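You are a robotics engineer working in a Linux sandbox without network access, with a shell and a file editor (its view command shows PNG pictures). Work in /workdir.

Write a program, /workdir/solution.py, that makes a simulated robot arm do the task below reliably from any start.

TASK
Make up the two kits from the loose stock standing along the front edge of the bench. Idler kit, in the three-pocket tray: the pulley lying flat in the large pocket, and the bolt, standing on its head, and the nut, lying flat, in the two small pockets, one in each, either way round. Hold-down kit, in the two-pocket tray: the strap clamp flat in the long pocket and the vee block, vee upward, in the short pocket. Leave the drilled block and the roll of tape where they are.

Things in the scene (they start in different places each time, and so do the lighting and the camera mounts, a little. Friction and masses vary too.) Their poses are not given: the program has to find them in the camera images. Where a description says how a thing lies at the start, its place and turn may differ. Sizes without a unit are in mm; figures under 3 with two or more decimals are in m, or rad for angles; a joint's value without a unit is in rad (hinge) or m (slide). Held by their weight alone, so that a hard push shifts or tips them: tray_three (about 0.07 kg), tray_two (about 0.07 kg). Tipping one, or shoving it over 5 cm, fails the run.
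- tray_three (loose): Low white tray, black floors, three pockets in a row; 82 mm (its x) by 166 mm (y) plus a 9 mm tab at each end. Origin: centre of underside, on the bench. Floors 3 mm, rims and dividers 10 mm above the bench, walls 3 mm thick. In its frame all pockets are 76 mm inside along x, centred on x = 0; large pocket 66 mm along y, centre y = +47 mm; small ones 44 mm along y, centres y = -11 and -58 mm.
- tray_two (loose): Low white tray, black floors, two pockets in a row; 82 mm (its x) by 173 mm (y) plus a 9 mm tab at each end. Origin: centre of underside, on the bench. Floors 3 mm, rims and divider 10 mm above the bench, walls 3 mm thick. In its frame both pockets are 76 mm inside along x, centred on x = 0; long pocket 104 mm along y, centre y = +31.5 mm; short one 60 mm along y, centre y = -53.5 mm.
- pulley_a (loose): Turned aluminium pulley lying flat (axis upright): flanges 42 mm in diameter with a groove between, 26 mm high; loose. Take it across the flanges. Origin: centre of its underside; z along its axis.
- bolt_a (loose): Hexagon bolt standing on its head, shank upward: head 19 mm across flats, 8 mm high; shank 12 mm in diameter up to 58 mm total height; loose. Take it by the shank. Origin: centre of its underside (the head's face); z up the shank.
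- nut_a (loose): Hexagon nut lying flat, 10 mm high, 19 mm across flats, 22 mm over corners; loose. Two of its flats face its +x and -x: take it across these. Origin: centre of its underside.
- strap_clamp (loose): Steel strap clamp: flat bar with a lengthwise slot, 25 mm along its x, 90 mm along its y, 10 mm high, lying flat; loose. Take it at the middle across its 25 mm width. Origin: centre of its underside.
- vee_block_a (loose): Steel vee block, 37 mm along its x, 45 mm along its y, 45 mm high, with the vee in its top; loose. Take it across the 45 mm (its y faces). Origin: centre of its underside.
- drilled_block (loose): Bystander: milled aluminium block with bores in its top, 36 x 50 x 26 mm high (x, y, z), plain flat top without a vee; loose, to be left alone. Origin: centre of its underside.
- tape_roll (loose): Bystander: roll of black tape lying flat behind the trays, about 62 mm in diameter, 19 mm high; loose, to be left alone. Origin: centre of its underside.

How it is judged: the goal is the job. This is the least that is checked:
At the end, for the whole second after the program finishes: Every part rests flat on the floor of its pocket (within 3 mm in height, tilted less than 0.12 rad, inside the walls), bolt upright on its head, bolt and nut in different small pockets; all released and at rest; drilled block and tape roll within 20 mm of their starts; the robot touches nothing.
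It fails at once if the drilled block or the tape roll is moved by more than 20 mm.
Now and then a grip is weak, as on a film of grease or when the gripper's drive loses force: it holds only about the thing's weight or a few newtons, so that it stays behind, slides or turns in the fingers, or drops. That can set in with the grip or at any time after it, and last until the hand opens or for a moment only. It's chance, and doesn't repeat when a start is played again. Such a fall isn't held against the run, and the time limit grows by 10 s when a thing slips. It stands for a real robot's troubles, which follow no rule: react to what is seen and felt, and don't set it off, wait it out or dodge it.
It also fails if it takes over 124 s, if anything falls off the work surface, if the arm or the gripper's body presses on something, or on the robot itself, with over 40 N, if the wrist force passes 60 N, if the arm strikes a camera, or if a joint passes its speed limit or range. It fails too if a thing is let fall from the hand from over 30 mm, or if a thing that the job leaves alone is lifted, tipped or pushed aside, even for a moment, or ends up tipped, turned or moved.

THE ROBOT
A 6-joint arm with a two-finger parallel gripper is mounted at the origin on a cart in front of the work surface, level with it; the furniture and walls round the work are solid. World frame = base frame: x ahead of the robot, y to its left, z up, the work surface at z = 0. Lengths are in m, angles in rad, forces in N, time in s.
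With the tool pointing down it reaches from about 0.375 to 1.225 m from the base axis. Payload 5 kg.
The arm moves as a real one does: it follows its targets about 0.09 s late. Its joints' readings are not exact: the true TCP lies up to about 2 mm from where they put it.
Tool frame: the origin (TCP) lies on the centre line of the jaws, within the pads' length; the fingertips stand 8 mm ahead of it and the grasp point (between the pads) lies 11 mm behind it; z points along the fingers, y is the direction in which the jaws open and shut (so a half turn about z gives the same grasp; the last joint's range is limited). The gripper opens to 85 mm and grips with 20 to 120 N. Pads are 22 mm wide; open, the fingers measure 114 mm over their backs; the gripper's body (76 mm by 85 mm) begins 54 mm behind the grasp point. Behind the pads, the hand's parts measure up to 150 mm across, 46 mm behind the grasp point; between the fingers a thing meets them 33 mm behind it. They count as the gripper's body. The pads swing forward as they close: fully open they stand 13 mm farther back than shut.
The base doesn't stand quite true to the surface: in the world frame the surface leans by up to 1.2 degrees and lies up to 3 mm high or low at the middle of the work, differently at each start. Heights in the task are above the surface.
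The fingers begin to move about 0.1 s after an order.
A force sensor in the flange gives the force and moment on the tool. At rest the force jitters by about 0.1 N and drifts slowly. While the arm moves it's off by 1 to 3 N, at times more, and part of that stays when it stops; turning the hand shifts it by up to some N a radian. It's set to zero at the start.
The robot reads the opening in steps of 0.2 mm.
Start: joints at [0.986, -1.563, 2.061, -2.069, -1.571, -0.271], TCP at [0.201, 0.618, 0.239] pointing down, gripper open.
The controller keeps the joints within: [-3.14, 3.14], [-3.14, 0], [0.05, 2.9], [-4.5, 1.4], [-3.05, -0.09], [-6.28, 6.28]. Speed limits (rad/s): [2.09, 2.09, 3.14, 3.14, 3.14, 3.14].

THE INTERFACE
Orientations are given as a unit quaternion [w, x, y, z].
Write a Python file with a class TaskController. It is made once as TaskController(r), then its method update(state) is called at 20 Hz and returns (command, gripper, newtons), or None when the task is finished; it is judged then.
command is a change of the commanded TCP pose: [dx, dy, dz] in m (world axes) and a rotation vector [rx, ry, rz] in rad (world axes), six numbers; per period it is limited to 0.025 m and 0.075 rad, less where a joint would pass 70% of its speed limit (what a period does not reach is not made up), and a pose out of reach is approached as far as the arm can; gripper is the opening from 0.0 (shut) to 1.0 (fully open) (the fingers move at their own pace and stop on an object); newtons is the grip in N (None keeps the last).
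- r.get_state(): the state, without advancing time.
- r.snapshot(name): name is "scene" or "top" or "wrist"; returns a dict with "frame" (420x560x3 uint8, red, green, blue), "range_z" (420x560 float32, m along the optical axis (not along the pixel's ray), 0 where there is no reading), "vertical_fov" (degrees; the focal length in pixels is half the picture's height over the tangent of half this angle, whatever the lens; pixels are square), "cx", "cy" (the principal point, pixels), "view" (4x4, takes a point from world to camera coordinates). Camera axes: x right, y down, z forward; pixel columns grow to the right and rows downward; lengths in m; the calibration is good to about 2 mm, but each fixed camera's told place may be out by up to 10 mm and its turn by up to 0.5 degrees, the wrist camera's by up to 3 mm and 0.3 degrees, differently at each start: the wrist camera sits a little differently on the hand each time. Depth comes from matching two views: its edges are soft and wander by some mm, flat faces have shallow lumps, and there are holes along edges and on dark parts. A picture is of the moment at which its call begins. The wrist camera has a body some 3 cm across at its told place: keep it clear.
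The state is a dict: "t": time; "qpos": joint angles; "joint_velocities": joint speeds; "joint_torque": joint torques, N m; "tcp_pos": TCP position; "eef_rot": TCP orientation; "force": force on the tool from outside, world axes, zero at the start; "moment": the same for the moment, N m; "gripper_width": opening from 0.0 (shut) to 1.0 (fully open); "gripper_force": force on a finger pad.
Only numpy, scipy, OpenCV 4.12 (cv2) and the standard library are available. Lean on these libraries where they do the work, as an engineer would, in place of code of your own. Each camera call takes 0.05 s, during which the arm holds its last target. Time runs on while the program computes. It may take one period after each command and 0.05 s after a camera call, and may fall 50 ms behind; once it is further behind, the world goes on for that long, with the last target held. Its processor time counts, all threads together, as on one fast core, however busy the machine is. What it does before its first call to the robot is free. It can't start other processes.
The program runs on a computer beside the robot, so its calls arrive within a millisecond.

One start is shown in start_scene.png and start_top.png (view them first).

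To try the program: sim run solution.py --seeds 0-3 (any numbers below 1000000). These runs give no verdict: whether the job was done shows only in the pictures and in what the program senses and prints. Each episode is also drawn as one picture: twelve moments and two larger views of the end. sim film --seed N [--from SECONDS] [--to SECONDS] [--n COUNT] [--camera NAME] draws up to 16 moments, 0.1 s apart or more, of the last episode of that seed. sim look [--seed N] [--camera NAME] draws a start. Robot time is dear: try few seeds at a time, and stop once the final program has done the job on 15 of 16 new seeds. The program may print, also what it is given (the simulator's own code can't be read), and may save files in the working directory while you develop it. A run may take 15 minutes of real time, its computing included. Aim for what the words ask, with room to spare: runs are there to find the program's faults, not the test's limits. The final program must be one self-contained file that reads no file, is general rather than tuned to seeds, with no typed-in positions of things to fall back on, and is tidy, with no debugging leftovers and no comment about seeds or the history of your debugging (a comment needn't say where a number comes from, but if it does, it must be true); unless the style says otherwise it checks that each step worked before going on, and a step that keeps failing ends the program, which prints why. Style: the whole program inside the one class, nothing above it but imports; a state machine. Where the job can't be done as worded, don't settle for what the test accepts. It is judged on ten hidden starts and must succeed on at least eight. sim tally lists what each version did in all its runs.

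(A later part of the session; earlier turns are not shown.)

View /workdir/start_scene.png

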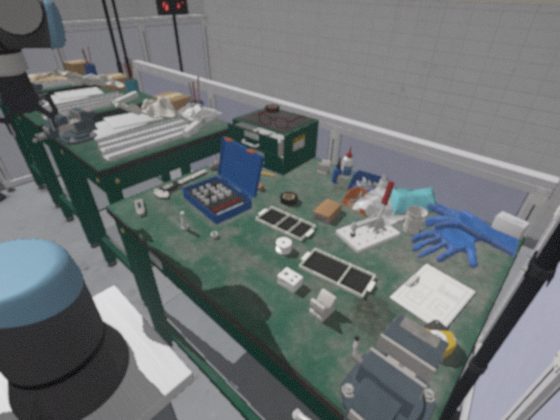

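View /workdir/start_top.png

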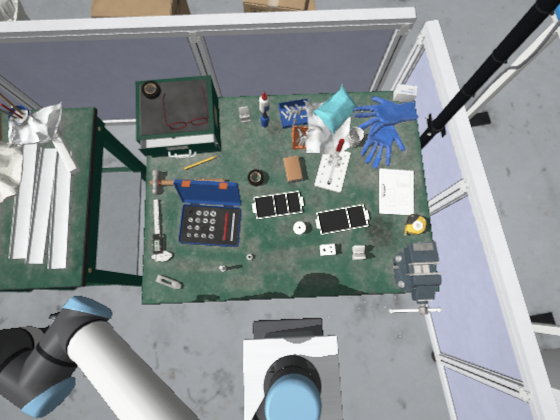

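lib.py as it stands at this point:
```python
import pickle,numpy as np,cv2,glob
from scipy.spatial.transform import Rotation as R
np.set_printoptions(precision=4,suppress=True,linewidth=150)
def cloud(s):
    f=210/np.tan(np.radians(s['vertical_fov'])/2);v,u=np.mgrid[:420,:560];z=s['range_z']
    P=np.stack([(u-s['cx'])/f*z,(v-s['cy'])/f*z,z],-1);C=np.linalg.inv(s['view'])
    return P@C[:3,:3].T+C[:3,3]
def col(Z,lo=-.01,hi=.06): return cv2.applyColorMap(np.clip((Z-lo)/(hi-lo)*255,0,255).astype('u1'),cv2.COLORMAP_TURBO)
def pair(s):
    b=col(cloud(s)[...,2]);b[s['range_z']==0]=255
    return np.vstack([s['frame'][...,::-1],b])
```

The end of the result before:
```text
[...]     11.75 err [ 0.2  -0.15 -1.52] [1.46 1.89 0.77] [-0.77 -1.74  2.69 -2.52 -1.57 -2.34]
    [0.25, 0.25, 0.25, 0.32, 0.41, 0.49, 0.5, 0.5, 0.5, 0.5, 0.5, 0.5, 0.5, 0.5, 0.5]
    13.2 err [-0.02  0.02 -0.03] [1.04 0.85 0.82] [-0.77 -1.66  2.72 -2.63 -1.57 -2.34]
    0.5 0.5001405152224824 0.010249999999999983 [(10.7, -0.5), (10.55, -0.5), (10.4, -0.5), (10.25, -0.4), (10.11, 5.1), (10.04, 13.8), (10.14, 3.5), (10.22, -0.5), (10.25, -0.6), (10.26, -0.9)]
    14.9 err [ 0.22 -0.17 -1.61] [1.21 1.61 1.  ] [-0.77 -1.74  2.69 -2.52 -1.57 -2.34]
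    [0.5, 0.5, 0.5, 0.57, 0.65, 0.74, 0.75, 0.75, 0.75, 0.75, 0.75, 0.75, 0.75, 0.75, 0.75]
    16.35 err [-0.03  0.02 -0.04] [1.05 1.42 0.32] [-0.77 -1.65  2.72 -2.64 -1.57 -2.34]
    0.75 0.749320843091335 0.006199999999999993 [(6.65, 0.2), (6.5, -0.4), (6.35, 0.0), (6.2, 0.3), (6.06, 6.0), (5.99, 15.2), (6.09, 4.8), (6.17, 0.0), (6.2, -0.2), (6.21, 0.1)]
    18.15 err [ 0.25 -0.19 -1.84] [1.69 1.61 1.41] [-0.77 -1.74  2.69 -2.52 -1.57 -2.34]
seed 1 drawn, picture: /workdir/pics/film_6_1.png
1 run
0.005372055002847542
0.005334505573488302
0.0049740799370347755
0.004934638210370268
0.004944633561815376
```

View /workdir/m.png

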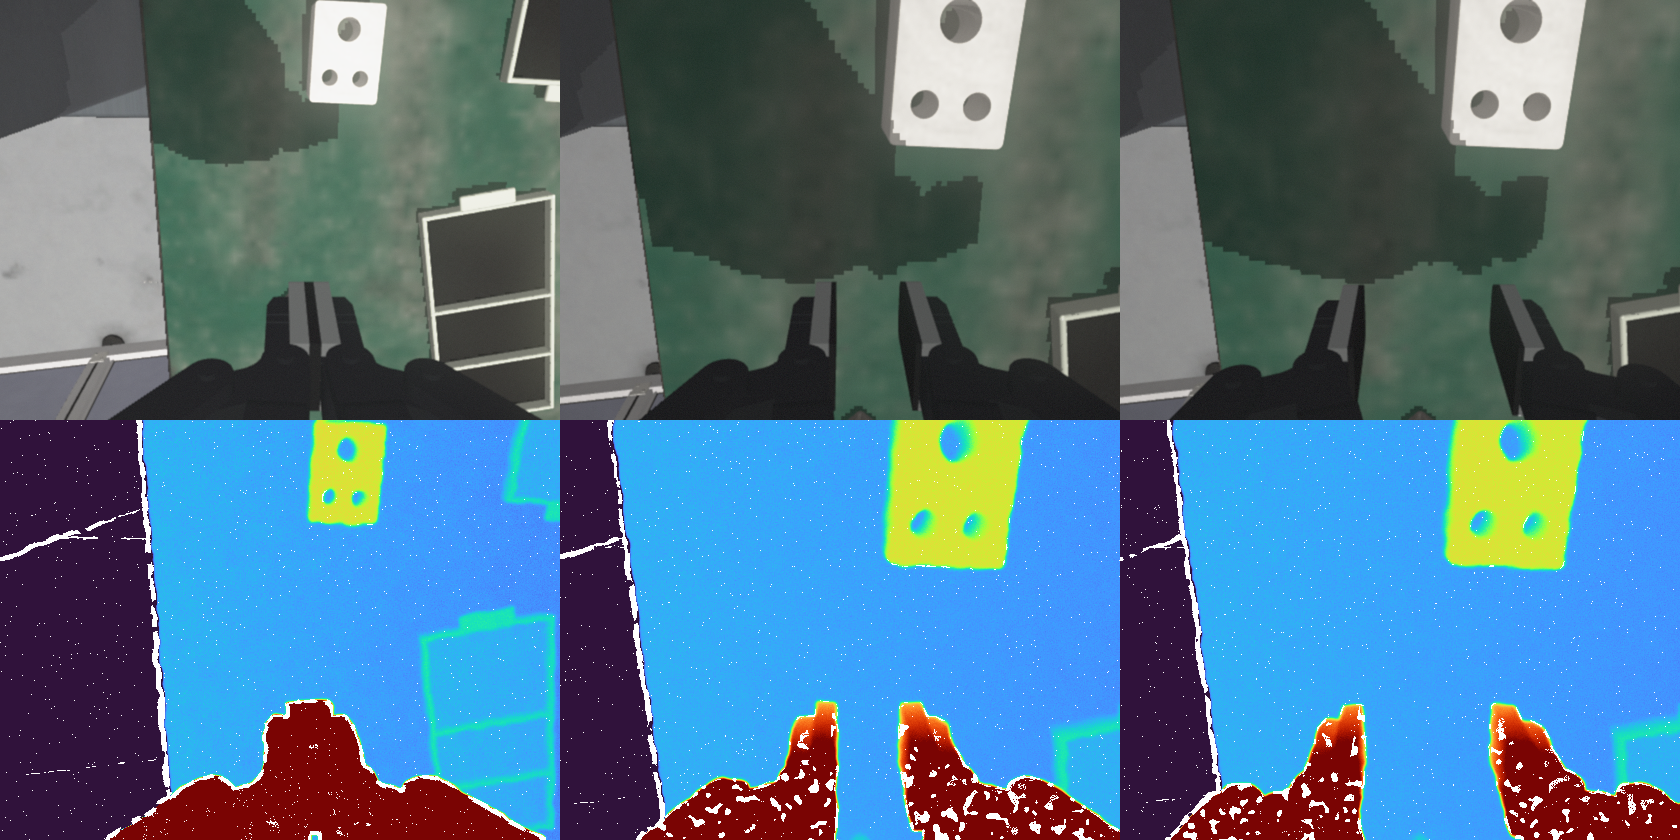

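```bash
cd /workdir; cat > solution.py <<'E'
from types import SimpleNamespace

import cv2
import numpy as np
from scipy import ndimage, optimize
from scipy.spatial.transform import Rotation


class TaskController:
    """Makes up the idler kit and the hold-down kit.

    A state machine: every state is a generator that yields one command per period and returns
    the name of the next state.

        survey -> choose -> approach -> inspect -> grasp -> carry -> align -> lower -> release
                    ^                    |   ^                |                          |
                    +---- part seated ---+   |                +-> rescue (part slipped)  |
                    +-> review -> done       +-------------------------------------------+

    Poses are in the bench frame (the world frame levelled to the measured surface). The yaw of
    the hand is the direction of the tool's x axis, which is square to the jaws' travel.
    """

    PERIOD = 0.05
    REVIEW_BEFORE = 112.0          # latest time at which another tray is looked over
    MAX_TRIES = 5

    CELL = 0.002                   # height map: cell size, corner and number of cells
    CORNER = np.array([0.22, -0.58])
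    SHAPE = (270, 580)
    SURVEY_POSES = ((0.56, 0.31, 0.32), (0.58, 0.10, 0.32), (0.58, -0.11, 0.32), (0.50, -0.30, 0.32))
    LOOK_HEIGHT = 0.15

    FLOOR, RIM, WALL = 0.003, 0.010, 0.003
    POCKET_WIDTH = 0.076
    # Pockets as (centre, inside length) along the tray's long axis.
    TRAYS = {"three-pocket tray": ((0.047, 0.066), (-0.011, 0.044), (-0.058, 0.044)),
             "two-pocket tray": ((0.0315, 0.104), (-0.0535, 0.060))}
    # Size as (along the pads, across the jaws, height); `turn` is the step between equivalent
    # grasps, `tips` the height of the fingertips above the underside when the part is held.
    PARTS = {
        "vee block": dict(size=(0.037, 0.045, 0.045), turn=np.pi, tips=0.010,
                          tray="two-pocket tray", pockets=(1,)),
        "strap clamp": dict(size=(0.090, 0.025, 0.010), turn=np.pi, tips=0.0015,
                            tray="two-pocket tray", pockets=(0,)),
        "pulley": dict(size=(0.042, 0.042, 0.026), turn=np.pi / 12, tips=0.005,
                       tray="three-pocket tray", pockets=(0,)),
        "nut": dict(size=(0.022, 0.019, 0.010), turn=np.pi / 3, tips=0.0015,
                    tray="three-pocket tray", pockets=(1, 2)),
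        "bolt": dict(size=(0.012, 0.012, 0.058), turn=np.pi / 12, tips=0.014,
                     tray="three-pocket tray", pockets=(2, 1)),
    }
    ROUND = ("pulley", "bolt")
    BOLT_HEAD = 0.022
    # What a thing looks like from above: (long side, short side, height, level of that outline).
    OUTLINES = {"vee block": (0.045, 0.037, 0.045, 0.026),
                "strap clamp": (0.090, 0.025, 0.010, 0.006),
                "pulley": (0.042, 0.042, 0.026, 0.018),
                "nut": (0.021, 0.019, 0.010, 0.006),
                "bolt": (0.012, 0.012, 0.058, 0.044),
                "drilled block": (0.050, 0.036, 0.026, 0.018)}

    STROKE = 0.085
    GRIP = 50.0
    MIN_REACH = 0.385
    BENCH_FRONT = 0.33             # carried parts are kept behind this x, over the bench
    CARRY_GAP = 0.007              # between a carried part and whatever it passes over
    CREEP = 0.0045                 # m/s; contacts are too stiff for anything faster
    TOUCH, BUMP = 3.5, 25.0        # N

    class Failure(Exception):
        """A step that cannot be completed."""

    def __init__(self, r):
        self.robot = r
        self.now = r.get_state()
        self.bench_turn, self.bench_origin = Rotation.identity(), np.zeros(3)
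        self.sent_pos, self.sent_rot = self.measured_pose()
        heading = self.sent_rot.apply([1, 0, 0])
        self.pos, self.yaw, self.lean = self.sent_pos.copy(), np.arctan2(heading[1], heading[0]), 0.0
        self.opening = self.STROKE

        self.cells = self.CORNER + (np.indices(self.SHAPE).transpose(1, 2, 0) + 0.5) * self.CELL
        self.clutter = np.zeros(self.SHAPE, np.float32)
        self.ground = 0.0
        self.camera_in_tool = None
        self.trays = {name: SimpleNamespace(name=name, pockets=pockets, pose=None, reviewed=False)
                      for name, pockets in self.TRAYS.items()}
        self.parts = [SimpleNamespace(name=name, seen=None, pocket=None, tries=0, **spec)
                      for name, spec in self.PARTS.items()]
        self.part = self.plan = self.held = None
        self.surveys = self.approaches = 0

        self.states = {"survey": self.survey, "choose": self.choose, "approach": self.approach,
                       "inspect": self.inspect, "grasp": self.grasp, "carry": self.carry,
                       "rescue": self.rescue, "align": self.align, "lower": self.lower,
                       "release": self.release, "review": self.review}
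        self.state = "survey"
        self.routine = self.survey()

    def update(self, state):
        self.now = state
        while self.state != "done":
            try:
                return next(self.routine)
            except StopIteration as finished:
                self.state = finished.value
                if self.state != "done":
                    self.routine = self.states[self.state]()
            except self.Failure as reason:
                self.say(f"giving up in state '{self.state}': {reason}")
                self.state = "done"
        return None

    def say(self, text):
        print(f"[{self.now['t']:5.1f} s] {text}")

    # ------------------------------------------------------------------ states

    def survey(self):
        """Maps the bench with the wrist camera and finds the trays and the parts."""
        self.surveys += 1
        if self.surveys > 4:
            raise self.Failure("the bench has been searched too often")
        self.opening = self.STROKE
        views = []
        for pose in self.SURVEY_POSES:
            if self.pos[2] < self.LOOK_HEIGHT + 0.05:
                yield from self.move(z=self.LOOK_HEIGHT + 0.07)
            yield from self.move(pose[:2], pose[2], yaw=0.0)
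            yield from self.settle()
            views.append(self.take_view())
        missing = self.read_survey(views)
        if missing:
            self.say(f"not found: {', '.join(missing)}")
            if self.surveys > 1 and missing == self.missing:
                raise self.Failure(f"cannot find {', '.join(missing)} in a pose fit for the job")
        self.missing = missing
        return "survey" if missing else "choose"

    def choose(self):
        """Takes the first unseated part that the hand has room to reach."""
        yield self.command()
        waiting = [part for part in self.parts if part.pocket is None]
        if not waiting:
            return "review"
        for self.part in waiting:
            self.plan = self.plan_transfer(self.part)
            if self.plan:
                self.approaches = 0
                return "approach"
        raise self.Failure(f"no room for the hand at the {waiting[0].name} or at its pocket")

    def approach(self):
        """Brings the hand over the part, turned and opened as planned."""
        self.approaches += 1
        if self.approaches > self.MAX_TRIES:
            raise self.Failure(f"the {self.part.name} is never where it was last seen")
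        self.opening = self.plan.opening
        yield from self.fly(self.part.seen.xy, self.plan.yaw)
        return "inspect"

    def inspect(self):
        """Measures the part from close by; it is either seated or gets picked up."""
        part = self.part
        yield from self.settle()
        if part not in self.locate([part]):
            self.say(f"the {part.name} is not in sight")
            return "survey"
        if part.pocket is not None:
            self.say(f"the {part.name} is seated")
            return "choose"
        self.plan = self.plan_transfer(part)
        if not self.plan:
            return "choose"
        if np.linalg.norm(part.seen.xy - self.pos[:2]) > 0.03 or abs(self.plan.yaw - self.yaw) > 0.6:
            return "approach"
        return "grasp"

    def grasp(self):
        """Goes down round the part, closes, and checks the width that the fingers stop at."""
        part, plan = self.part, self.plan
        part.tries += 1
        if part.tries > self.MAX_TRIES:
            raise self.Failure(f"the {part.name} is not seated after {self.MAX_TRIES} tries")
        self.approaches = 0
        width = part.size[1]
        self.opening = plan.opening
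        goal = self.ground + plan.tips + self.tip_reach(width)
        swing = self.tip_reach(width) - self.tip_reach(plan.opening)
        safe = max(goal, self.ground + plan.risk + 0.005 + self.tip_reach(plan.opening))
        yield from self.move(part.seen.xy, yaw=plan.yaw)
        yield from self.move(z=safe, speed=0.2)
        yield from self.settle()
        # A thin part leaves no room for an error in height, so the fingers feel for the surface.
        feel = 0.007 + swing if part.size[2] <= self.RIM else 0.0
        if (yield from self.creep(goal - feel)):
            yield from self.move(z=self.pos[2] + swing + 0.001)
        elif feel:
            yield from self.move(z=self.pos[2] + swing)
        yield from self.set_fingers(0.0)
        if abs(self.width() - width) > 0.004:
            self.say(f"the fingers closed to {self.width() * 1000:.0f} mm, not on the {part.name}")
            self.held = SimpleNamespace(width=max(self.width(), width))
            return "release"
        self.held = SimpleNamespace(width=self.width(), top=None, path=None, index=0,
                                    drop=self.pos[2] - self.ground - part.seen.support)
        self.held.top = self.held_top()
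        return "carry"

    def carry(self):
        """Takes the part to its pocket, low and round obstacles, watching it in the fingers."""
        part, held = self.part, self.held
        body = self.hand_shape(held.width, part, held.drop - self.tip_reach(held.width))
        held.path, tips = self.plan_path(self.pocket_centre(part, self.plan.pocket),
                                         self.plan.place_yaw, body, self.obstacles(part), 0.25)
        height = max(tips + self.tip_reach(held.width), self.RIM + held.drop)
        yield from self.move(z=self.ground + height + self.CARRY_GAP, speed=0.1)
        yield from self.pause(2)
        for held.index, (x, y, yaw) in enumerate(held.path):
            if self.dropped() or (held.index % 4 == 0 and self.slip() is not None):
                return "rescue"
            yield self.command((x, y, self.pos[2]), yaw)
        return "align"

    def rescue(self):
        """Puts a slipping part down at the nearest clear place, to be gripped afresh."""
        part, held = self.part, self.held
        yield from self.pause(3)
        if self.dropped():
            self.say(f"the {part.name} has dropped")
            yield from self.fly(self.pos[:2], self.yaw)
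            self.held = None
            return "inspect"
        slip = self.slip() or 0.0
        self.say(f"the {part.name} has slipped by {slip * 1000:.0f} mm")
        body = self.hand_shape(held.width + 0.010, part, part.tips)
        needed = self.clearance(self.grown(self.obstacles(part), 0.004), body, held.path)
        clear = needed <= part.tips + self.FLOOR + 0.001
        clear[[0, -1]] = True
        stop = min(np.flatnonzero(clear), key=lambda index: abs(index - held.index))
        if np.linalg.norm(held.path[stop, :2] - self.pos[:2]) > 0.003:
            yield from self.move(z=self.pos[2] + max(slip, 0.0), speed=0.1)
            yield from self.move(held.path[stop, :2], yaw=held.path[stop, 2], speed=0.15)
        return "lower"

    def align(self):
        """Finds the tray again from just above it and centres the part on its pocket."""
        yield from self.settle()
        self.locate([])
        yield from self.move(self.pocket_centre(self.part, self.plan.pocket),
                             yaw=self.nearest_turn(self.trays[self.part.tray].pose[2], self.part))
        return "lower"

    def lower(self):
        """Lowers the part until it is felt to stand."""
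        if self.dropped():
            return "rescue"
        rest = self.ground + self.held.drop
        safe = rest + self.RIM + self.CARRY_GAP
        if self.pos[2] > safe + 0.002:
            yield from self.move(z=min(safe + max(self.slip() or 0.0, 0.0), self.pos[2]), speed=0.1)
        yield from self.settle()
        if not (yield from self.creep(rest - 0.003)):
            self.say(f"felt no surface under the {self.part.name}")
        return "release"

    def release(self):
        """Lets go and rises to where the part can be seen."""
        yield from self.set_fingers(self.held.width + 0.009)
        if self.width() < self.held.width + 0.003:
            raise self.Failure("the fingers do not open")
        self.held = None
        for tray in self.trays.values():
            tray.reviewed = False
        yield from self.move(z=self.pos[2] + 0.015, speed=0.08)
        yield from self.fly(self.pos[:2], self.yaw)
        return "inspect"

    def review(self):
        """Looks over the finished kits, in case one part has disturbed another."""
        self.opening = self.STROKE
        for tray in sorted(self.trays.values(), key=lambda t: np.linalg.norm(t.pose[:2] - self.pos[:2])):
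            if tray.reviewed or self.now["t"] > self.REVIEW_BEFORE:
                continue
            kit = [part for part in self.parts if part.tray == tray.name]
            yield from self.fly(tray.pose[:2], self.yaw, self.LOOK_HEIGHT + 0.08)
            yield from self.settle()
            found = self.locate(kit)
            tray.reviewed = True
            for self.part in kit:
                if self.part not in found or self.part.pocket is None:
                    self.say(f"the {self.part.name} needs another look")
                    self.part.pocket = None
                    yield from self.fly(self.part.seen.xy, self.yaw)
                    return "inspect"
        self.say("both kits are made up")
        return "done"

    # ------------------------------------------------------------------ motion

    def measured_pose(self):
        return np.array(self.now["tcp_pos"]), Rotation.from_quat(self.now["eef_rot"], scalar_first=True)

    def width(self):
        return self.now["gripper_width"] * self.STROKE

    @staticmethod
    def tip_reach(opening):
        """How far the fingertips stand ahead of the TCP; they swing on an arc."""
        return np.sqrt(0.057 ** 2 - (opening / 2 - 0.006) ** 2) - 0.0487

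    @staticmethod
    def ease(steps):
        share = np.arange(1, steps + 1) / steps
        return share * share * (3 - 2 * share)

    def steps_for(self, distance, angle, speed):
        return max(int(np.ceil(1.5 * max(distance / speed, abs(angle) / 1.3) / self.PERIOD)), 3)

    def command(self, pos=None, yaw=None, lean=None):
        """The command for one period that puts the target at the given pose."""
        self.pos = self.pos if pos is None else np.array(pos, float)
        self.yaw = self.yaw if yaw is None else yaw
        self.lean = self.lean if lean is None else lean
        pos = self.bench_turn.apply(self.pos) + self.bench_origin
        rot = self.bench_turn * Rotation.from_euler("ZXY", [self.yaw, np.pi, self.lean])
        change = np.r_[pos - self.sent_pos, (rot * self.sent_rot.inv()).as_rotvec()]
        self.sent_pos, self.sent_rot = pos, rot
        return change, min(self.opening / self.STROKE, 1.0), self.GRIP

    def pause(self, periods):
        for _ in range(periods):
            yield self.command()

    def follow(self, poses):
        """Runs through (x, y, z, yaw, lean) rows, one a period, and stops on a collision."""
        force = np.array(self.now["force"])
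        for pose in poses:
            if np.linalg.norm(self.now["force"] - force) > self.BUMP:
                raise self.Failure("the hand has run into something")
            yield self.command(pose[:3], pose[3], pose[4])

    def move(self, xy=None, z=None, yaw=None, lean=None, speed=0.35):
        """A straight move; whatever is not given stays as it is."""
        start = np.r_[self.pos, self.yaw, self.lean]
        goal = start.copy()
        for index, value in ((slice(0, 2), xy), (2, z), (3, yaw), (4, lean)):
            if value is not None:
                goal[index] = value
        change = goal - start
        steps = self.steps_for(np.linalg.norm(change[:3]), np.linalg.norm(change[3:]), speed)
        yield from self.follow(start + self.ease(steps)[:, None] * change)

    def fly(self, xy, yaw, z=LOOK_HEIGHT):
        """Takes the empty hand to a pose above the bench, over whatever is in the way."""
        path = self.curve(xy, yaw, (0.0, 0.0), 0.4)
        tips = self.clearance(self.grown(self.obstacles(), 0.015), self.hand_shape(self.STROKE), path)
        needed = tips + 0.025
        z, cruise = max(z, needed[-1]), max(z, needed.max())
        if self.pos[2] < cruise - 0.001:
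            yield from self.move(z=cruise)
        if np.abs(path[-1] - np.r_[self.pos[:2], self.yaw]).max() > 1e-4:
            heights = self.pos[2] + self.ease(len(path)) * (cruise - self.pos[2])
            yield from self.follow(np.c_[path[:, :2], heights, path[:, 2], np.zeros(len(path))])
        if self.pos[2] > z + 0.001:
            yield from self.move(z=z)

    def settle(self):
        """Waits until the arm stands at its target, sending again any motion that was cut short."""
        for period in range(1, 41):
            yield self.command()
            pos, rot = self.measured_pose()
            if np.abs(self.now["joint_velocities"]).max() < 0.012:
                if np.linalg.norm(pos - self.sent_pos) < 0.0006 and (rot * self.sent_rot.inv()).magnitude() < 0.004:
                    return
                if period % 8 == 0:
                    self.sent_pos, self.sent_rot = pos, rot
        raise self.Failure("the arm does not reach its target")

    def creep(self, z):
        """Goes slowly down to z at most; returns whether it touched something on the way."""
        rest = self.now["force"][2]
        while self.pos[2] > z + 1e-6:
            yield self.command((*self.pos[:2], max(self.pos[2] - self.CREEP * self.PERIOD, z)))
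            if self.now["force"][2] - rest > self.TOUCH:
                yield self.command(self.pos + [0, 0, 0.0006])
                yield from self.pause(2)
                return True
        return False

    def set_fingers(self, opening):
        """Orders an opening and waits until the fingers stand still."""
        self.opening = opening
        widths = []
        while len(widths) < 6 or (np.ptp(widths[-3:]) > 0.0003 and len(widths) < 40):
            yield self.command()
            widths.append(self.width())

    # ------------------------------------------------------------------ planning

    @staticmethod
    def rotate(xy, angle):
        cos, sin = np.cos(angle), np.sin(angle)
        return np.stack([cos * xy[..., 0] - sin * xy[..., 1], sin * xy[..., 0] + cos * xy[..., 1]], -1)

    def cell_of(self, xy):
        index = ((xy - self.CORNER) / self.CELL).astype(int)
        return index[..., 0].clip(0, self.SHAPE[0] - 1), index[..., 1].clip(0, self.SHAPE[1] - 1)

    def grown(self, heights, margin):
        side = 2 * round(margin / self.CELL) + 1
        return cv2.dilate(heights, cv2.getStructuringElement(cv2.MORPH_ELLIPSE, (side, side)))

    def obstacles(self, without=None):
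        """Height map of everything on the bench, leaving out one part."""
        heights = self.clutter.copy()
        for tray in self.trays.values():
            floor, rim = self.tray_masks(tray)
            heights = np.maximum(heights, np.where(rim, self.RIM, floor * self.FLOOR), dtype=np.float32)
        for part in self.parts:
            if part is not without:
                heights = np.maximum(heights, part.seen.heights)
        return heights

    def hand_shape(self, opening, part=None, tips=0.0):
        """Points on the underside of the hand and of a held part: x, y, height above the tips."""
        half = opening / 2
        boxes = [(-0.011, 0.011, half, half + 0.0075, 0.0),          # pads
                 (-0.008, 0.008, half, half + 0.015, 0.003),         # finger backs
                 (-0.016, 0.016, half, half + 0.030, 0.028),         # links
                 (-0.021, 0.021, 0.0, 0.075, 0.042),                 # knuckles
                 (-0.043, 0.043, 0.0, 0.043, 0.058),                 # body
                 (0.0, 0.106, 0.0, 0.030, 0.112),                    # camera
                 (-0.060, 0.060, 0.0, 0.060, 0.150)]                 # wrist
        points = []
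        for x0, x1, y0, y1, height in boxes:
            step = 0.004 if height < 0.03 else 0.007
            x, y = np.meshgrid(np.linspace(x0, x1, int((x1 - x0) / step) + 2),
                               np.linspace(y0, y1, int((y1 - y0) / step) + 2))
            points += [np.c_[x.ravel(), side * y.ravel(), np.full(x.size, height)] for side in (1, -1)]
        if part:
            outline = self.footprint(part)
            points.append(np.c_[outline, np.full(len(outline), -tips)])
        return np.vstack(points)

    def footprint(self, part):
        """Points covering the part's underside, in the frame of the hand that holds it."""
        size = np.full(2, self.BOLT_HEAD) if part.name == "bolt" else np.array(part.size[:2])
        x, y = np.meshgrid(*(np.linspace(-1, 1, int(side / 0.004) + 2) for side in size))
        points = np.c_[x.ravel(), y.ravel()]
        if part.name in self.ROUND + ("nut",):
            points /= np.maximum(np.linalg.norm(points, axis=1, keepdims=True), 1.0)
        return points * size / 2

    def clearance(self, heights, body, poses):
        """The lowest fingertip height at which the body clears the map, for (x, y, yaw) rows."""
        xy = poses[:, None, :2] + self.rotate(body[None, :, :2], poses[:, 2:3])
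        return (heights[self.cell_of(xy)] - body[:, 2]).max(axis=1)

    @staticmethod
    def turns(yaw, step):
        """All yaws equivalent to the given one that keep the last joint well within range."""
        yaws = yaw % step + step * np.arange(-30, 30)
        return yaws[np.abs(yaws) < 3.5]

    def nearest_turn(self, yaw, part):
        if part.name in self.ROUND:
            return self.yaw
        return self.yaw + (yaw - self.yaw + np.pi / 2) % np.pi - np.pi / 2

    def pocket_centre(self, part, pocket):
        tray = self.trays[part.tray]
        return tray.pose[:2] + self.rotate(np.array([tray.pockets[pocket][0], 0.0]), tray.pose[2])

    def plan_transfer(self, part):
        """Chooses the pocket, and the hand's turn and opening for the pick and for the place."""
        heights = self.obstacles(part)
        maps = [self.grown(heights, margin) for margin in (0.002, 0.004, 0.008, 0.014)]

        def crowding(xy, yaws, body, tips):
            poses = np.c_[np.tile(xy, (len(yaws), 1)), yaws]
            needed = np.array([self.clearance(grown, body, poses) for grown in maps])
            return needed, np.array([40, 12, 4, 1.5]) @ ((needed - tips) / 0.010).clip(0, 1)

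        kit = [other for other in self.parts if other is not part and other.tray == part.tray]
        pocket = min(part.pockets, key=lambda index: sum(
            np.linalg.norm(other.seen.xy - self.pocket_centre(part, index)) < 0.03 for other in kit))
        tips = self.FLOOR + part.tips
        place_yaws = self.turns(self.trays[part.tray].pose[2], part.turn if part.name in self.ROUND else np.pi)
        needed, place_cost = crowding(self.pocket_centre(part, pocket), place_yaws,
                                      self.hand_shape(part.size[1] + 0.006), tips)
        place_cost[needed[0] > tips + 0.003] = np.inf

        tips = part.seen.support + part.tips
        highest = max(tips + 0.002, part.seen.top - max(0.004, 0.4 * part.size[2]))
        yaws = self.turns(part.seen.yaw, part.turn)
        plans = []
        for play, penalty in ((0.024, 0.0), (0.012, 2.5)):
            opening = part.size[1] + play
            needed, cost = crowding(part.seen.xy, yaws, self.hand_shape(opening), tips)
            cost[needed[0] > highest] = np.inf
            total = ((cost + penalty + 0.5 * np.abs(yaws - self.yaw) + 0.1 * np.abs(yaws))[:, None]
                     + place_cost + 0.4 * np.abs(place_yaws - yaws[:, None]))
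            pick, place = np.unravel_index(total.argmin(), total.shape)
            plans.append(SimpleNamespace(cost=total.min(), opening=opening, yaw=yaws[pick],
                                         tips=max(tips, needed[0, pick] + 0.001), risk=needed[2, pick],
                                         pocket=pocket, place_yaw=place_yaws[place]))
        best = min(plans, key=lambda plan: plan.cost)
        return best if np.isfinite(best.cost) else None

    def curve(self, xy, yaw, bends, speed):
        """A Bezier path from here to a pose, within reach: one (x, y, yaw) row a period."""
        start, line = self.pos[:2], xy - self.pos[:2]
        side = self.rotate(line, np.pi / 2) / max(np.linalg.norm(line), 1e-6)
        u = np.linspace(0, 1, 60)[:, None]
        points = start + u * line + 3 * u * (1 - u) * ((1 - u) * bends[0] + u * bends[1]) * side
        points[:, 0] = np.maximum(points[:, 0], min(self.BENCH_FRONT, start[0], xy[0]))
        nearest = min(self.MIN_REACH, np.linalg.norm(start), np.linalg.norm(xy))
        points *= np.maximum(nearest / np.linalg.norm(points, axis=1, keepdims=True), 1.0)
        along = np.r_[0, np.cumsum(np.linalg.norm(np.diff(points, axis=0), axis=1))]
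        share = self.ease(self.steps_for(along[-1], yaw - self.yaw, speed))
        x, y = (np.interp(share * along[-1], along, points[:, axis]) for axis in (0, 1))
        return np.c_[x, y, self.yaw + share * (yaw - self.yaw)]

    def plan_path(self, xy, yaw, body, heights, speed):
        """The path that can be flown lowest without a long detour, and its fingertip height."""
        heights = self.grown(heights, 0.014)
        lowest = self.RIM - body[:, 2].min()
        offsets = (0.0, 0.05, -0.05, 0.11, -0.11, 0.2, -0.2)
        best = (np.inf, None, None)
        for bends in sorted(((a, b) for a in offsets for b in offsets), key=np.linalg.norm):
            detour = 0.03 * np.linalg.norm(bends)
            if lowest + detour >= best[0]:
                break
            path = self.curve(xy, yaw, bends, speed)
            tips = max(self.clearance(heights, body, path).max(), lowest)
            if tips + detour < best[0]:
                best = (tips + detour, path, tips)
        return best[1:]

    # ------------------------------------------------------------------ vision

    def snapshot(self):
        """A wrist picture, with its points in the camera frame and which of them to trust."""
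        shot = self.robot.snapshot("wrist")
        depth = cv2.medianBlur(shot["range_z"], 5)
        focal = depth.shape[0] / 2 / np.tan(np.radians(shot["vertical_fov"]) / 2)
        rows, cols = np.indices(depth.shape, np.float32)
        points = np.dstack([(cols - shot["cx"]) * depth / focal, (rows - shot["cy"]) * depth / focal, depth])
        # Soft depth edges look like surfaces that run along the line of sight.
        slope = np.hypot(cv2.Sobel(depth, cv2.CV_32F, 1, 0), cv2.Sobel(depth, cv2.CV_32F, 0, 1)) / 8
        sound = (depth > 0) & (slope < 3.0 * depth / focal)
        lens = np.array([[focal, 0, shot["cx"]], [0, focal, shot["cy"]], [0, 0, 1]])
        return SimpleNamespace(points=points, sound=sound, lens=lens, view=shot["view"], frame=shot["frame"])

    def in_tool(self, points):
        return points @ self.camera_in_tool[:3, :3].T + self.camera_in_tool[:3, 3]

    def take_view(self):
        """A picture taken at rest, with its points in the world frame and the hand left out."""
        view = self.snapshot()
        camera = np.linalg.inv(view.view)
        pos, rot = self.measured_pose()
        self.camera_in_tool = rot.inv().as_matrix() @ np.c_[camera[:3, :3], camera[:3, 3] - pos]
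        tool = self.in_tool(view.points)
        hand = (view.points[..., 2] > 0) & (tool[..., 2] < 0.010) & (tool[..., 0] < 0.03)
        keep = view.sound & (cv2.dilate(hand.astype(np.uint8), np.ones((11, 11), np.uint8)) == 0)
        _, labels, stats, _ = cv2.connectedComponentsWithStats(keep.astype(np.uint8), connectivity=4)
        keep &= stats[labels, cv2.CC_STAT_AREA] >= 12
        view.points = view.points[keep] @ camera[:3, :3].T + camera[:3, 3]
        return view

    def bench_points(self, view):
        """The view's points with z measured from the surface as this view shows it."""
        points = (view.points - self.bench_origin) @ self.bench_turn.as_matrix()
        points = points[(points[:, :2] > self.CORNER).all(1) & (points[:, :2] < self.cells[-1, -1]).all(1)]
        bare = points[::7][np.abs(points[::7, 2]) < 0.006]
        for tray in self.trays.values():
            if tray.pose is not None:
                local = np.abs(self.rotate(bare[:, :2] - tray.pose[:2], -tray.pose[2]))
                bare = bare[(local > (0.10, 0.045)).any(1)]
        if len(bare) > 200:
            self.ground = np.median(bare[:, 2])
        return points - [0, 0, self.ground]

    def height_map(self, points):
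        heights = np.zeros(self.SHAPE, np.float32)
        np.maximum.at(heights, self.cell_of(points[:, :2]), points[:, 2].astype(np.float32))
        return heights

    def level_bench(self, views):
        """Fits the bench frame to the surface."""
        points = np.vstack([view.points[::97] for view in views])
        points = points[np.abs(points[:, 2]) < 0.02]
        terms = np.c_[points[:, :2], np.ones(len(points))]
        plane = np.zeros(3)
        for scale in (0.004, 0.001):
            plane = optimize.least_squares(lambda p: terms @ p - points[:, 2], plane, lambda p: terms.copy(),
                                           loss="cauchy", f_scale=scale).x
        self.bench_turn = Rotation.from_rotvec([plane[1], -plane[0], 0.0])
        self.bench_origin = np.array([0.0, 0.0, plane[2]])
        self.pos = self.bench_turn.inv().apply(self.sent_pos - self.bench_origin)

    def read_survey(self, views):
        """Builds the map from the survey's views; returns the names of the things not found."""
        self.level_bench(views)
        points = np.vstack([self.bench_points(view) for view in views])
        heights = self.height_map(points)
        missing = [tray.name for tray in self.trays.values()
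                   if not (self.find_tray(tray, heights, tray.pose is not None) or self.find_tray(tray, heights, False))]
        if missing:
            return missing
        sightings = self.find_things(heights, points, views)
        taken = np.zeros(self.SHAPE, np.float32)
        for part in self.parts:
            matches = [seen for seen in sightings if seen.name == part.name]
            if matches:
                self.record(part, min(matches, key=lambda seen: seen.error))
                taken += part.seen.heights
            else:
                missing.append(part.name)
        loose = self.without_trays(heights)
        self.clutter = np.where((loose > 0.004) & (self.grown(taken, 0.008) == 0), heights, 0)
        return missing

    def locate(self, parts):
        """Takes a close look, updates the nearby trays and returns those of the parts it saw."""
        view = self.take_view()
        points = self.bench_points(view)
        heights = self.height_map(points)
        for tray in self.trays.values():
            if np.linalg.norm(tray.pose[:2] - self.pos[:2]) < 0.12:
                self.find_tray(tray, heights, True)
        if not parts:
            return []
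        sightings = [seen for seen in self.find_things(heights, points, [view])
                     if self.clutter[seen.heights > 0].mean() < 0.003]
        found = []
        for part in parts:
            matches = [seen for seen in sightings if seen.name == part.name]
            if matches:
                self.record(part, min(matches, key=lambda seen: seen.error))
                found.append(part)
        return found

    def record(self, part, seen):
        """Notes where a part is, and the pocket if it sits properly in one of its own."""
        part.seen, part.pocket = seen, None
        tray = self.trays[part.tray]
        outline = self.rotate(seen.xy + self.rotate(self.footprint(part), seen.yaw) - tray.pose[:2], -tray.pose[2])
        taken = [other.pocket for other in self.parts if other.tray == part.tray]
        for index in part.pockets:
            centre, length = tray.pockets[index]
            beyond = (np.abs(outline - [centre, 0]) - [length / 2, self.POCKET_WIDTH / 2]).max()
            if index not in taken and beyond < 0.002 and seen.top < self.FLOOR + part.size[2] + 0.003:
                part.pocket = index

    def tray_masks(self, tray, margin=0.0):
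        """Which cells are on the tray's floors, and which on its rims, dividers and tabs."""
        local = self.rotate(self.cells - tray.pose[:2], -tray.pose[2])
        along, across = local[..., 0], np.abs(local[..., 1])
        end = tray.pockets[0][0] + tray.pockets[0][1] / 2 + self.WALL + margin
        body = (np.abs(along) < end) & (across < self.POCKET_WIDTH / 2 + self.WALL + margin)
        tabs = (np.abs(along) < end + 0.009) & (across < 0.018 + margin)
        floor = np.zeros(self.SHAPE, bool)
        for centre, length in tray.pockets:
            floor |= (np.abs(along - centre) < length / 2 - margin) & (across < self.POCKET_WIDTH / 2 - margin)
        return floor, (body | tabs) & ~floor

    def without_trays(self, heights):
        """The height map with the trays themselves wiped out."""
        heights = heights.copy()
        for tray in self.trays.values():
            floor, rim = self.tray_masks(tray, 0.004)
            heights[floor & (heights < self.FLOOR + 0.005)] = 0
            heights[rim & (heights < self.RIM + 0.0015)] = 0
        return heights

    def find_tray(self, tray, heights, nearby):
        """Matches the tray's walls to the ridges in a height map; returns whether they fit."""
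        ridges = cv2.morphologyEx(heights, cv2.MORPH_TOPHAT, np.ones((7, 7), np.uint8))
        ridges = np.where(heights < self.RIM + 0.003, ((ridges - 0.001) / 0.004).clip(0, 1), 0)
        ridges = cv2.GaussianBlur(ridges.astype(np.float32), (0, 0), 0.8)

        side = (self.POCKET_WIDTH + self.WALL) / 2
        cross = [centre + (length + self.WALL) / 2 for centre, length in tray.pockets]
        cross.append(-cross[0])
        walls = np.array([(a, b) for a in cross for b in np.arange(-side, side, self.CELL)]
                         + [(a, b) for a in np.arange(cross[-1], cross[0], self.CELL) for b in (side, -side)])

        reach = 50
        padded = np.pad(ridges, reach)
        if nearby:
            first = np.maximum(np.array(self.cell_of(tray.pose[:2])) - 18, 0)
            padded = padded[first[0]:first[0] + 37 + 2 * reach, first[1]:first[1] + 37 + 2 * reach]
            yaws = tray.pose[2] + np.radians(np.arange(-21, 22, 3))
        else:
            first, yaws = np.zeros(2), np.radians(np.arange(0, 360, 3))
        best = (-1.0, None)
        for yaw in yaws:
            template = np.zeros((2 * reach + 1,) * 2, np.float32)
            template[tuple(np.round(self.rotate(walls, yaw) / self.CELL + reach).astype(int).T)] = 1
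            _, score, _, (col, row) = cv2.minMaxLoc(cv2.matchTemplate(padded, template / template.sum(), cv2.TM_CCORR))
            if score > best[0]:
                best = (score, np.r_[self.CORNER + (first + (row, col) + 0.5) * self.CELL, yaw])

        def misfit(pose):
            index = (pose[:2] + self.rotate(walls, pose[2]) - self.CORNER) / self.CELL - 0.5
            return -ndimage.map_coordinates(ridges, index.T, order=1).mean()

        simplex = best[1] + np.vstack([np.zeros(3), np.diag([0.001, 0.001, 0.015])])
        fit = optimize.minimize(misfit, best[1], method="Nelder-Mead",
                                options=dict(initial_simplex=simplex, xatol=2e-4, fatol=1e-3))
        if -fit.fun < (0.2 if nearby else 0.4):
            return False
        tray.pose = fit.x
        return True

    def find_things(self, heights, points, views):
        """Names and measures the free-standing things in a height map."""
        loose = self.without_trays(heights)
        raised = cv2.morphologyEx((loose > 0.005).astype(np.uint8), cv2.MORPH_CLOSE, np.ones((3, 3), np.uint8))
        count, labels, stats, _ = cv2.connectedComponentsWithStats(raised)
        cell = self.cell_of(points[:, :2])
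        above = (points[:, 2] > 0.005) & (loose[cell] > 0.005)
        points, owner = points[above], labels[cell][above]
        floors, rims = np.any([self.tray_masks(tray) for tray in self.trays.values()], axis=0)

        sightings = []
        for label in range(1, count):
            area = stats[label, cv2.CC_STAT_AREA] * self.CELL ** 2
            if not 2e-5 < area < 4e-3:
                continue
            blob, cloud = labels == label, points[owner == label]
            support = self.FLOOR if floors[blob].mean() > 0.5 else 0.0
            propped = self.RIM if rims[blob].any() else 0.0
            top = np.percentile(cloud[:, 2], 97)
            errors = {}
            for name, (long, short, height, level) in self.OUTLINES.items():
                upper = cloud[cloud[:, 2] > support + level, :2]
                if len(upper) < 12 or area > long * short + 0.0012:
                    continue
                sides = sorted(cv2.minAreaRect(upper.astype(np.float32))[1], reverse=True)
                excess = top - support - height
                errors[name] = np.linalg.norm([sides[0] - long, sides[1] - short,
                                               1.5 * (excess - np.clip(excess, 0, propped))])
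            name = min(errors, key=errors.get, default=None)
            if name is None or errors[name] > 0.012:
                continue
            upper = cloud[cloud[:, 2] > support + self.OUTLINES[name][3]]
            yaw = self.heading(name, upper, top, views)
            if yaw is None:
                continue
            middle = np.percentile(self.rotate(upper[:, :2], -yaw), [1, 99], axis=0).mean(0)
            sightings.append(SimpleNamespace(name=name, error=errors[name], xy=self.rotate(middle, yaw), yaw=yaw,
                                             top=top, support=support, heights=np.where(blob, heights, 0)))
        return sightings

    def heading(self, name, cloud, top, views):
        """The yaw at which the hand grips the thing; None for a vee block whose vee is not on top."""
        centre = np.array(cv2.minAreaRect(cloud[:, :2].astype(np.float32))[0])
        offsets = cloud[:, :2] - centre
        if name == "strap clamp":
            axis = np.linalg.eigh(np.cov(offsets.T))[1][:, 1]
            return np.arctan2(axis[1], axis[0])
        if name == "vee block":
            # The surface curves across the groove and is straight along it.
            inner = np.linalg.norm(offsets, axis=1) < 0.016
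            x, y = offsets[inner].T
            fit = np.linalg.lstsq(np.c_[x * x, x * y, y * y, x, y, np.ones_like(x)], cloud[inner, 2], rcond=None)[0]
            curvature, axes = np.linalg.eigh([[fit[0], fit[1] / 2], [fit[1] / 2, fit[2]]])
            return np.arctan2(axes[1, 0], axes[0, 0]) if curvature[1] > 20 else None
        if name == "nut":
            return self.hexagon_heading(np.r_[centre, top + self.ground], views)
        return 0.0

    def hexagon_heading(self, centre, views):
        """The direction of the nut's flats, from the edges in the colour picture nearest to it."""
        centre_in_world = self.bench_turn.apply(centre) + self.bench_origin
        view = min(views, key=lambda v: np.linalg.norm(v.view[:2] @ np.r_[centre_in_world, 1]))
        x, y = np.mgrid[-40:41, -40:41] * 0.0004
        world = centre_in_world + np.dstack([x, y, 0 * x]) @ self.bench_turn.as_matrix().T
        pixels = (world @ view.view[:3, :3].T + view.view[:3, 3]) @ view.lens.T
        patch = cv2.remap(view.frame.min(axis=2).astype(np.float32),
                          (pixels[..., :2] / pixels[..., 2:]).astype(np.float32), None, cv2.INTER_CUBIC)
        along_x, along_y = np.gradient(cv2.GaussianBlur(patch, (0, 0), 1.0))
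        edges = (along_x + 1j * along_y)[np.abs(np.hypot(x, y) - 0.0105) < 0.003]
        return np.angle(np.sum(np.abs(edges) ** 2 * np.exp(6j * np.angle(edges)))) / 6 + np.pi / 2

    def held_top(self):
        """Where the top of the held part is in the tool frame, as (x, z); None if it is not seen."""
        shot = self.snapshot()
        points = self.in_tool(shot.points[120:, 200:420][shot.sound[120:, 200:420]])
        size = self.part.size
        nominal = self.held.drop - size[2]
        points = points[(np.abs(points[:, 1]) < size[1] / 2 - 0.002) & (np.abs(points[:, 0]) < size[0] / 2 + 0.015)
                        & (points[:, 2] > nominal - 0.010)]
        if len(points) < 60:
            return None
        z = np.partition(points[:, 2], 50)[50]
        return np.array([np.median(points[points[:, 2] < z + 0.006, 0]), z])

    def slip(self):
        """How far the part has slid down the fingers; None while it sits as it was gripped."""
        top = self.held_top()
        if top is None or self.held.top is None:
            return None
        shift, slide = top - self.held.top
        return slide if abs(slide) > 0.004 or (self.part.name == "bolt" and abs(shift) > 0.005) else None

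    def dropped(self):
        return self.width() < self.held.width - 0.005
E
cat > off.py <<'E'
from lib import *
import time,solution,sys
class Rb:
    def __init__(s,st): s.st=st
    def get_state(s): return s.st
    def snapshot(s,n): return s.shot
rows=[]
for fn in sorted(glob.glob('d/s1*')):
    o,log=pickle.load(open(fn,'rb'))
    r=Rb(log[0]);c=solution.TaskController(r);V=[]
    t=time.process_time()
    for s in o[1:4]:
        r.shot=s;c.now=s['st'];V.append(c.take_view())
    print('views',time.process_time()-t);t=time.process_time()
    print(c.read_survey(V),time.process_time()-t)
    for tr in c.trays.values(): print(tr.name,tr.pose)
    P=np.vstack([c.bench_points(v) for v in V]);H=c.height_map(P)
    for s in c.find_things(H,P,V): print('  ',s.name,s.xy,round(np.degrees(s.yaw)),round(s.top,4),round(s.error,4))
    rows.append(np.hstack([col(H[::-1,::-1]),col(c.obstacles()[::-1,::-1])]))
    for p in c.parts:
        t=time.process_time();print(p.name,c.plan_transfer(p),time.process_time()-t)
    for s in o[4:]:
        r.shot=s;c.now=s['st'];c.pos=s['st']['tcp_pos'];t=time.process_time()
        f=c.locate(c.parts);print('close',time.process_time()-t,[tr.pose for tr in c.trays.values()])
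        for p in f: s=p.seen;print('  ',s.name,s.xy,round(np.degrees(s.yaw)),round(s.top,4),round(s.error,4))
cv2.imwrite('m.png',cv2.resize(np.vstack(rows),None,fx=1.6,fy=1.6,interpolation=0))
E
python3 off.py
```

View /workdir/m.png

```text
views 0.6077415429999997
[] 2.5642727370000005
three-pocket tray [0.6073 0.0332 1.4044]
two-pocket tray [ 0.5004 -0.2293  1.3791]
   vee block [ 0.3521 -0.2476] 156 0.0447 0.0033
   pulley [0.3922 0.2596] 0 0.0271 0.0036
   strap clamp [ 0.4201 -0.0821] 124 0.0111 0.0076
   drilled block [0.4165 0.0526] 0 0.0269 0.011
   nut [0.4845 0.0942] 96 0.0094 0.0048
   bolt [ 0.5206 -0.0071] 0 0.0577 0.0044
vee block namespace(cost=np.float64(1.4158375639724499), opening=0.069, yaw=np.float64(-0.4116681832400628), tips=0.01, risk=np.float64(0.0), pocket=1, place_yaw=np.float64(-1.7625085360563144)) 0.02202266199999947
strap clamp namespace(cost=np.float64(2.36432151834589), opening=0.049, yaw=np.float64(2.1694558011957734), tips=0.0015, risk=np.float64(0.0), pocket=0, place_yaw=np.float64(1.3790841175334787)) 0.02148969399999956
pulley namespace(cost=np.float64(3.623361370735454), opening=0.066, yaw=np.float64(0.0), tips=0.005, risk=np.float64(0.0), pocket=0, place_yaw=np.float64(-1.7371523681012746)) 0.0461985760000001
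nut namespace(cost=np.float64(1.2779810473938706), opening=0.043, yaw=np.float64(1.6432577080188022), tips=0.0015, risk=np.float64(0.0), pocket=1, place_yaw=np.float64(1.4044402854885183)) 0.02417502700000007
bolt namespace(cost=np.float64(0.19507498909264517), opening=0.036000000000000004, yaw=np.float64(1.308996938995747), tips=0.014, risk=np.float64(0.006999999776482582), pocket=2, place_yaw=np.float64(1.4044402854885183)) 0.045558629000000295
close 0.5245089920000003 [array([0.6073, 0.0332, 1.4044]), array([ 0.5035, -0.2311,  1.3603])]
   vee block [ 0.3546 -0.2509] 156 0.0454 0.0014
   strap clamp [ 0.4247 -0.0837] 123 0.0107 0.0031
close 0.5425500589999999 [array([0.6073, 0.0332, 1.4044]), array([ 0.5035, -0.2311,  1.3603])]
   vee block [ 0.3519 -0.2501] 160 0.0453 0.0056
   strap clamp [ 0.4208 -0.0833] 124 0.0107 0.0019
   nut [0.4916 0.093 ] 94 0.0104 0.0015
   bolt [ 0.5214 -0.0085] 0 0.0585 0.0042
close 0.48737566500000007 [array([0.6073, 0.0332, 1.4044]), array([ 0.5035, -0.2311,  1.3603])]
   pulley [0.3934 0.2559] 0 0.0265 0.0035
   nut [0.4876 0.0934] 95 0.0101 0.0009
   bolt [ 0.5167 -0.0082] 0 0.0584 0.003
close 0.521943856 [array([0.6073, 0.0332, 1.4044]), array([ 0.5035, -0.2311,  1.3603])]
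   pulley [0.3905 0.2562] 0 0.0268 0.0051
   nut [0.4846 0.0928] 94 0.0103 0.0018
views 0.9071091669999998
['pulley'] 3.268797728000001
three-pocket tray [ 0.4402 -0.2449  1.5922]
two-pocket tray [ 0.6076 -0.0161  1.4035]
   bolt [ 0.2807 -0.4071] 0 0.0546 0.0116
   strap clamp [ 0.3374 -0.2882] 120 0.0099 0.0074
   drilled block [ 0.3319 -0.1449] 0 0.0265 0.007
   vee block [0.4101 0.321 ] -79 0.0456 0.0035
   drilled block [ 0.4388 -0.0119] 0 0.0269 0.0051
   bolt [0.4269 0.2333] 0 0.0576 0.0031
   nut [0.5295 0.0872] 118 0.0091 0.004
Traceback (most recent call last):
  File "/workdir/off.py", line 19, in <module>
    rows.append(np.hstack([col(H[::-1,::-1]),col(c.obstacles()[::-1,::-1])]))
                                                 ~~~~~~~~~~~^^
  File "/workdir/solution.py", line 423, in obstacles
    heights = np.maximum(heights, part.seen.heights)
                                  ^^^^^^^^^^^^^^^^^
AttributeError: 'NoneType' object has no attribute 'heights'
```

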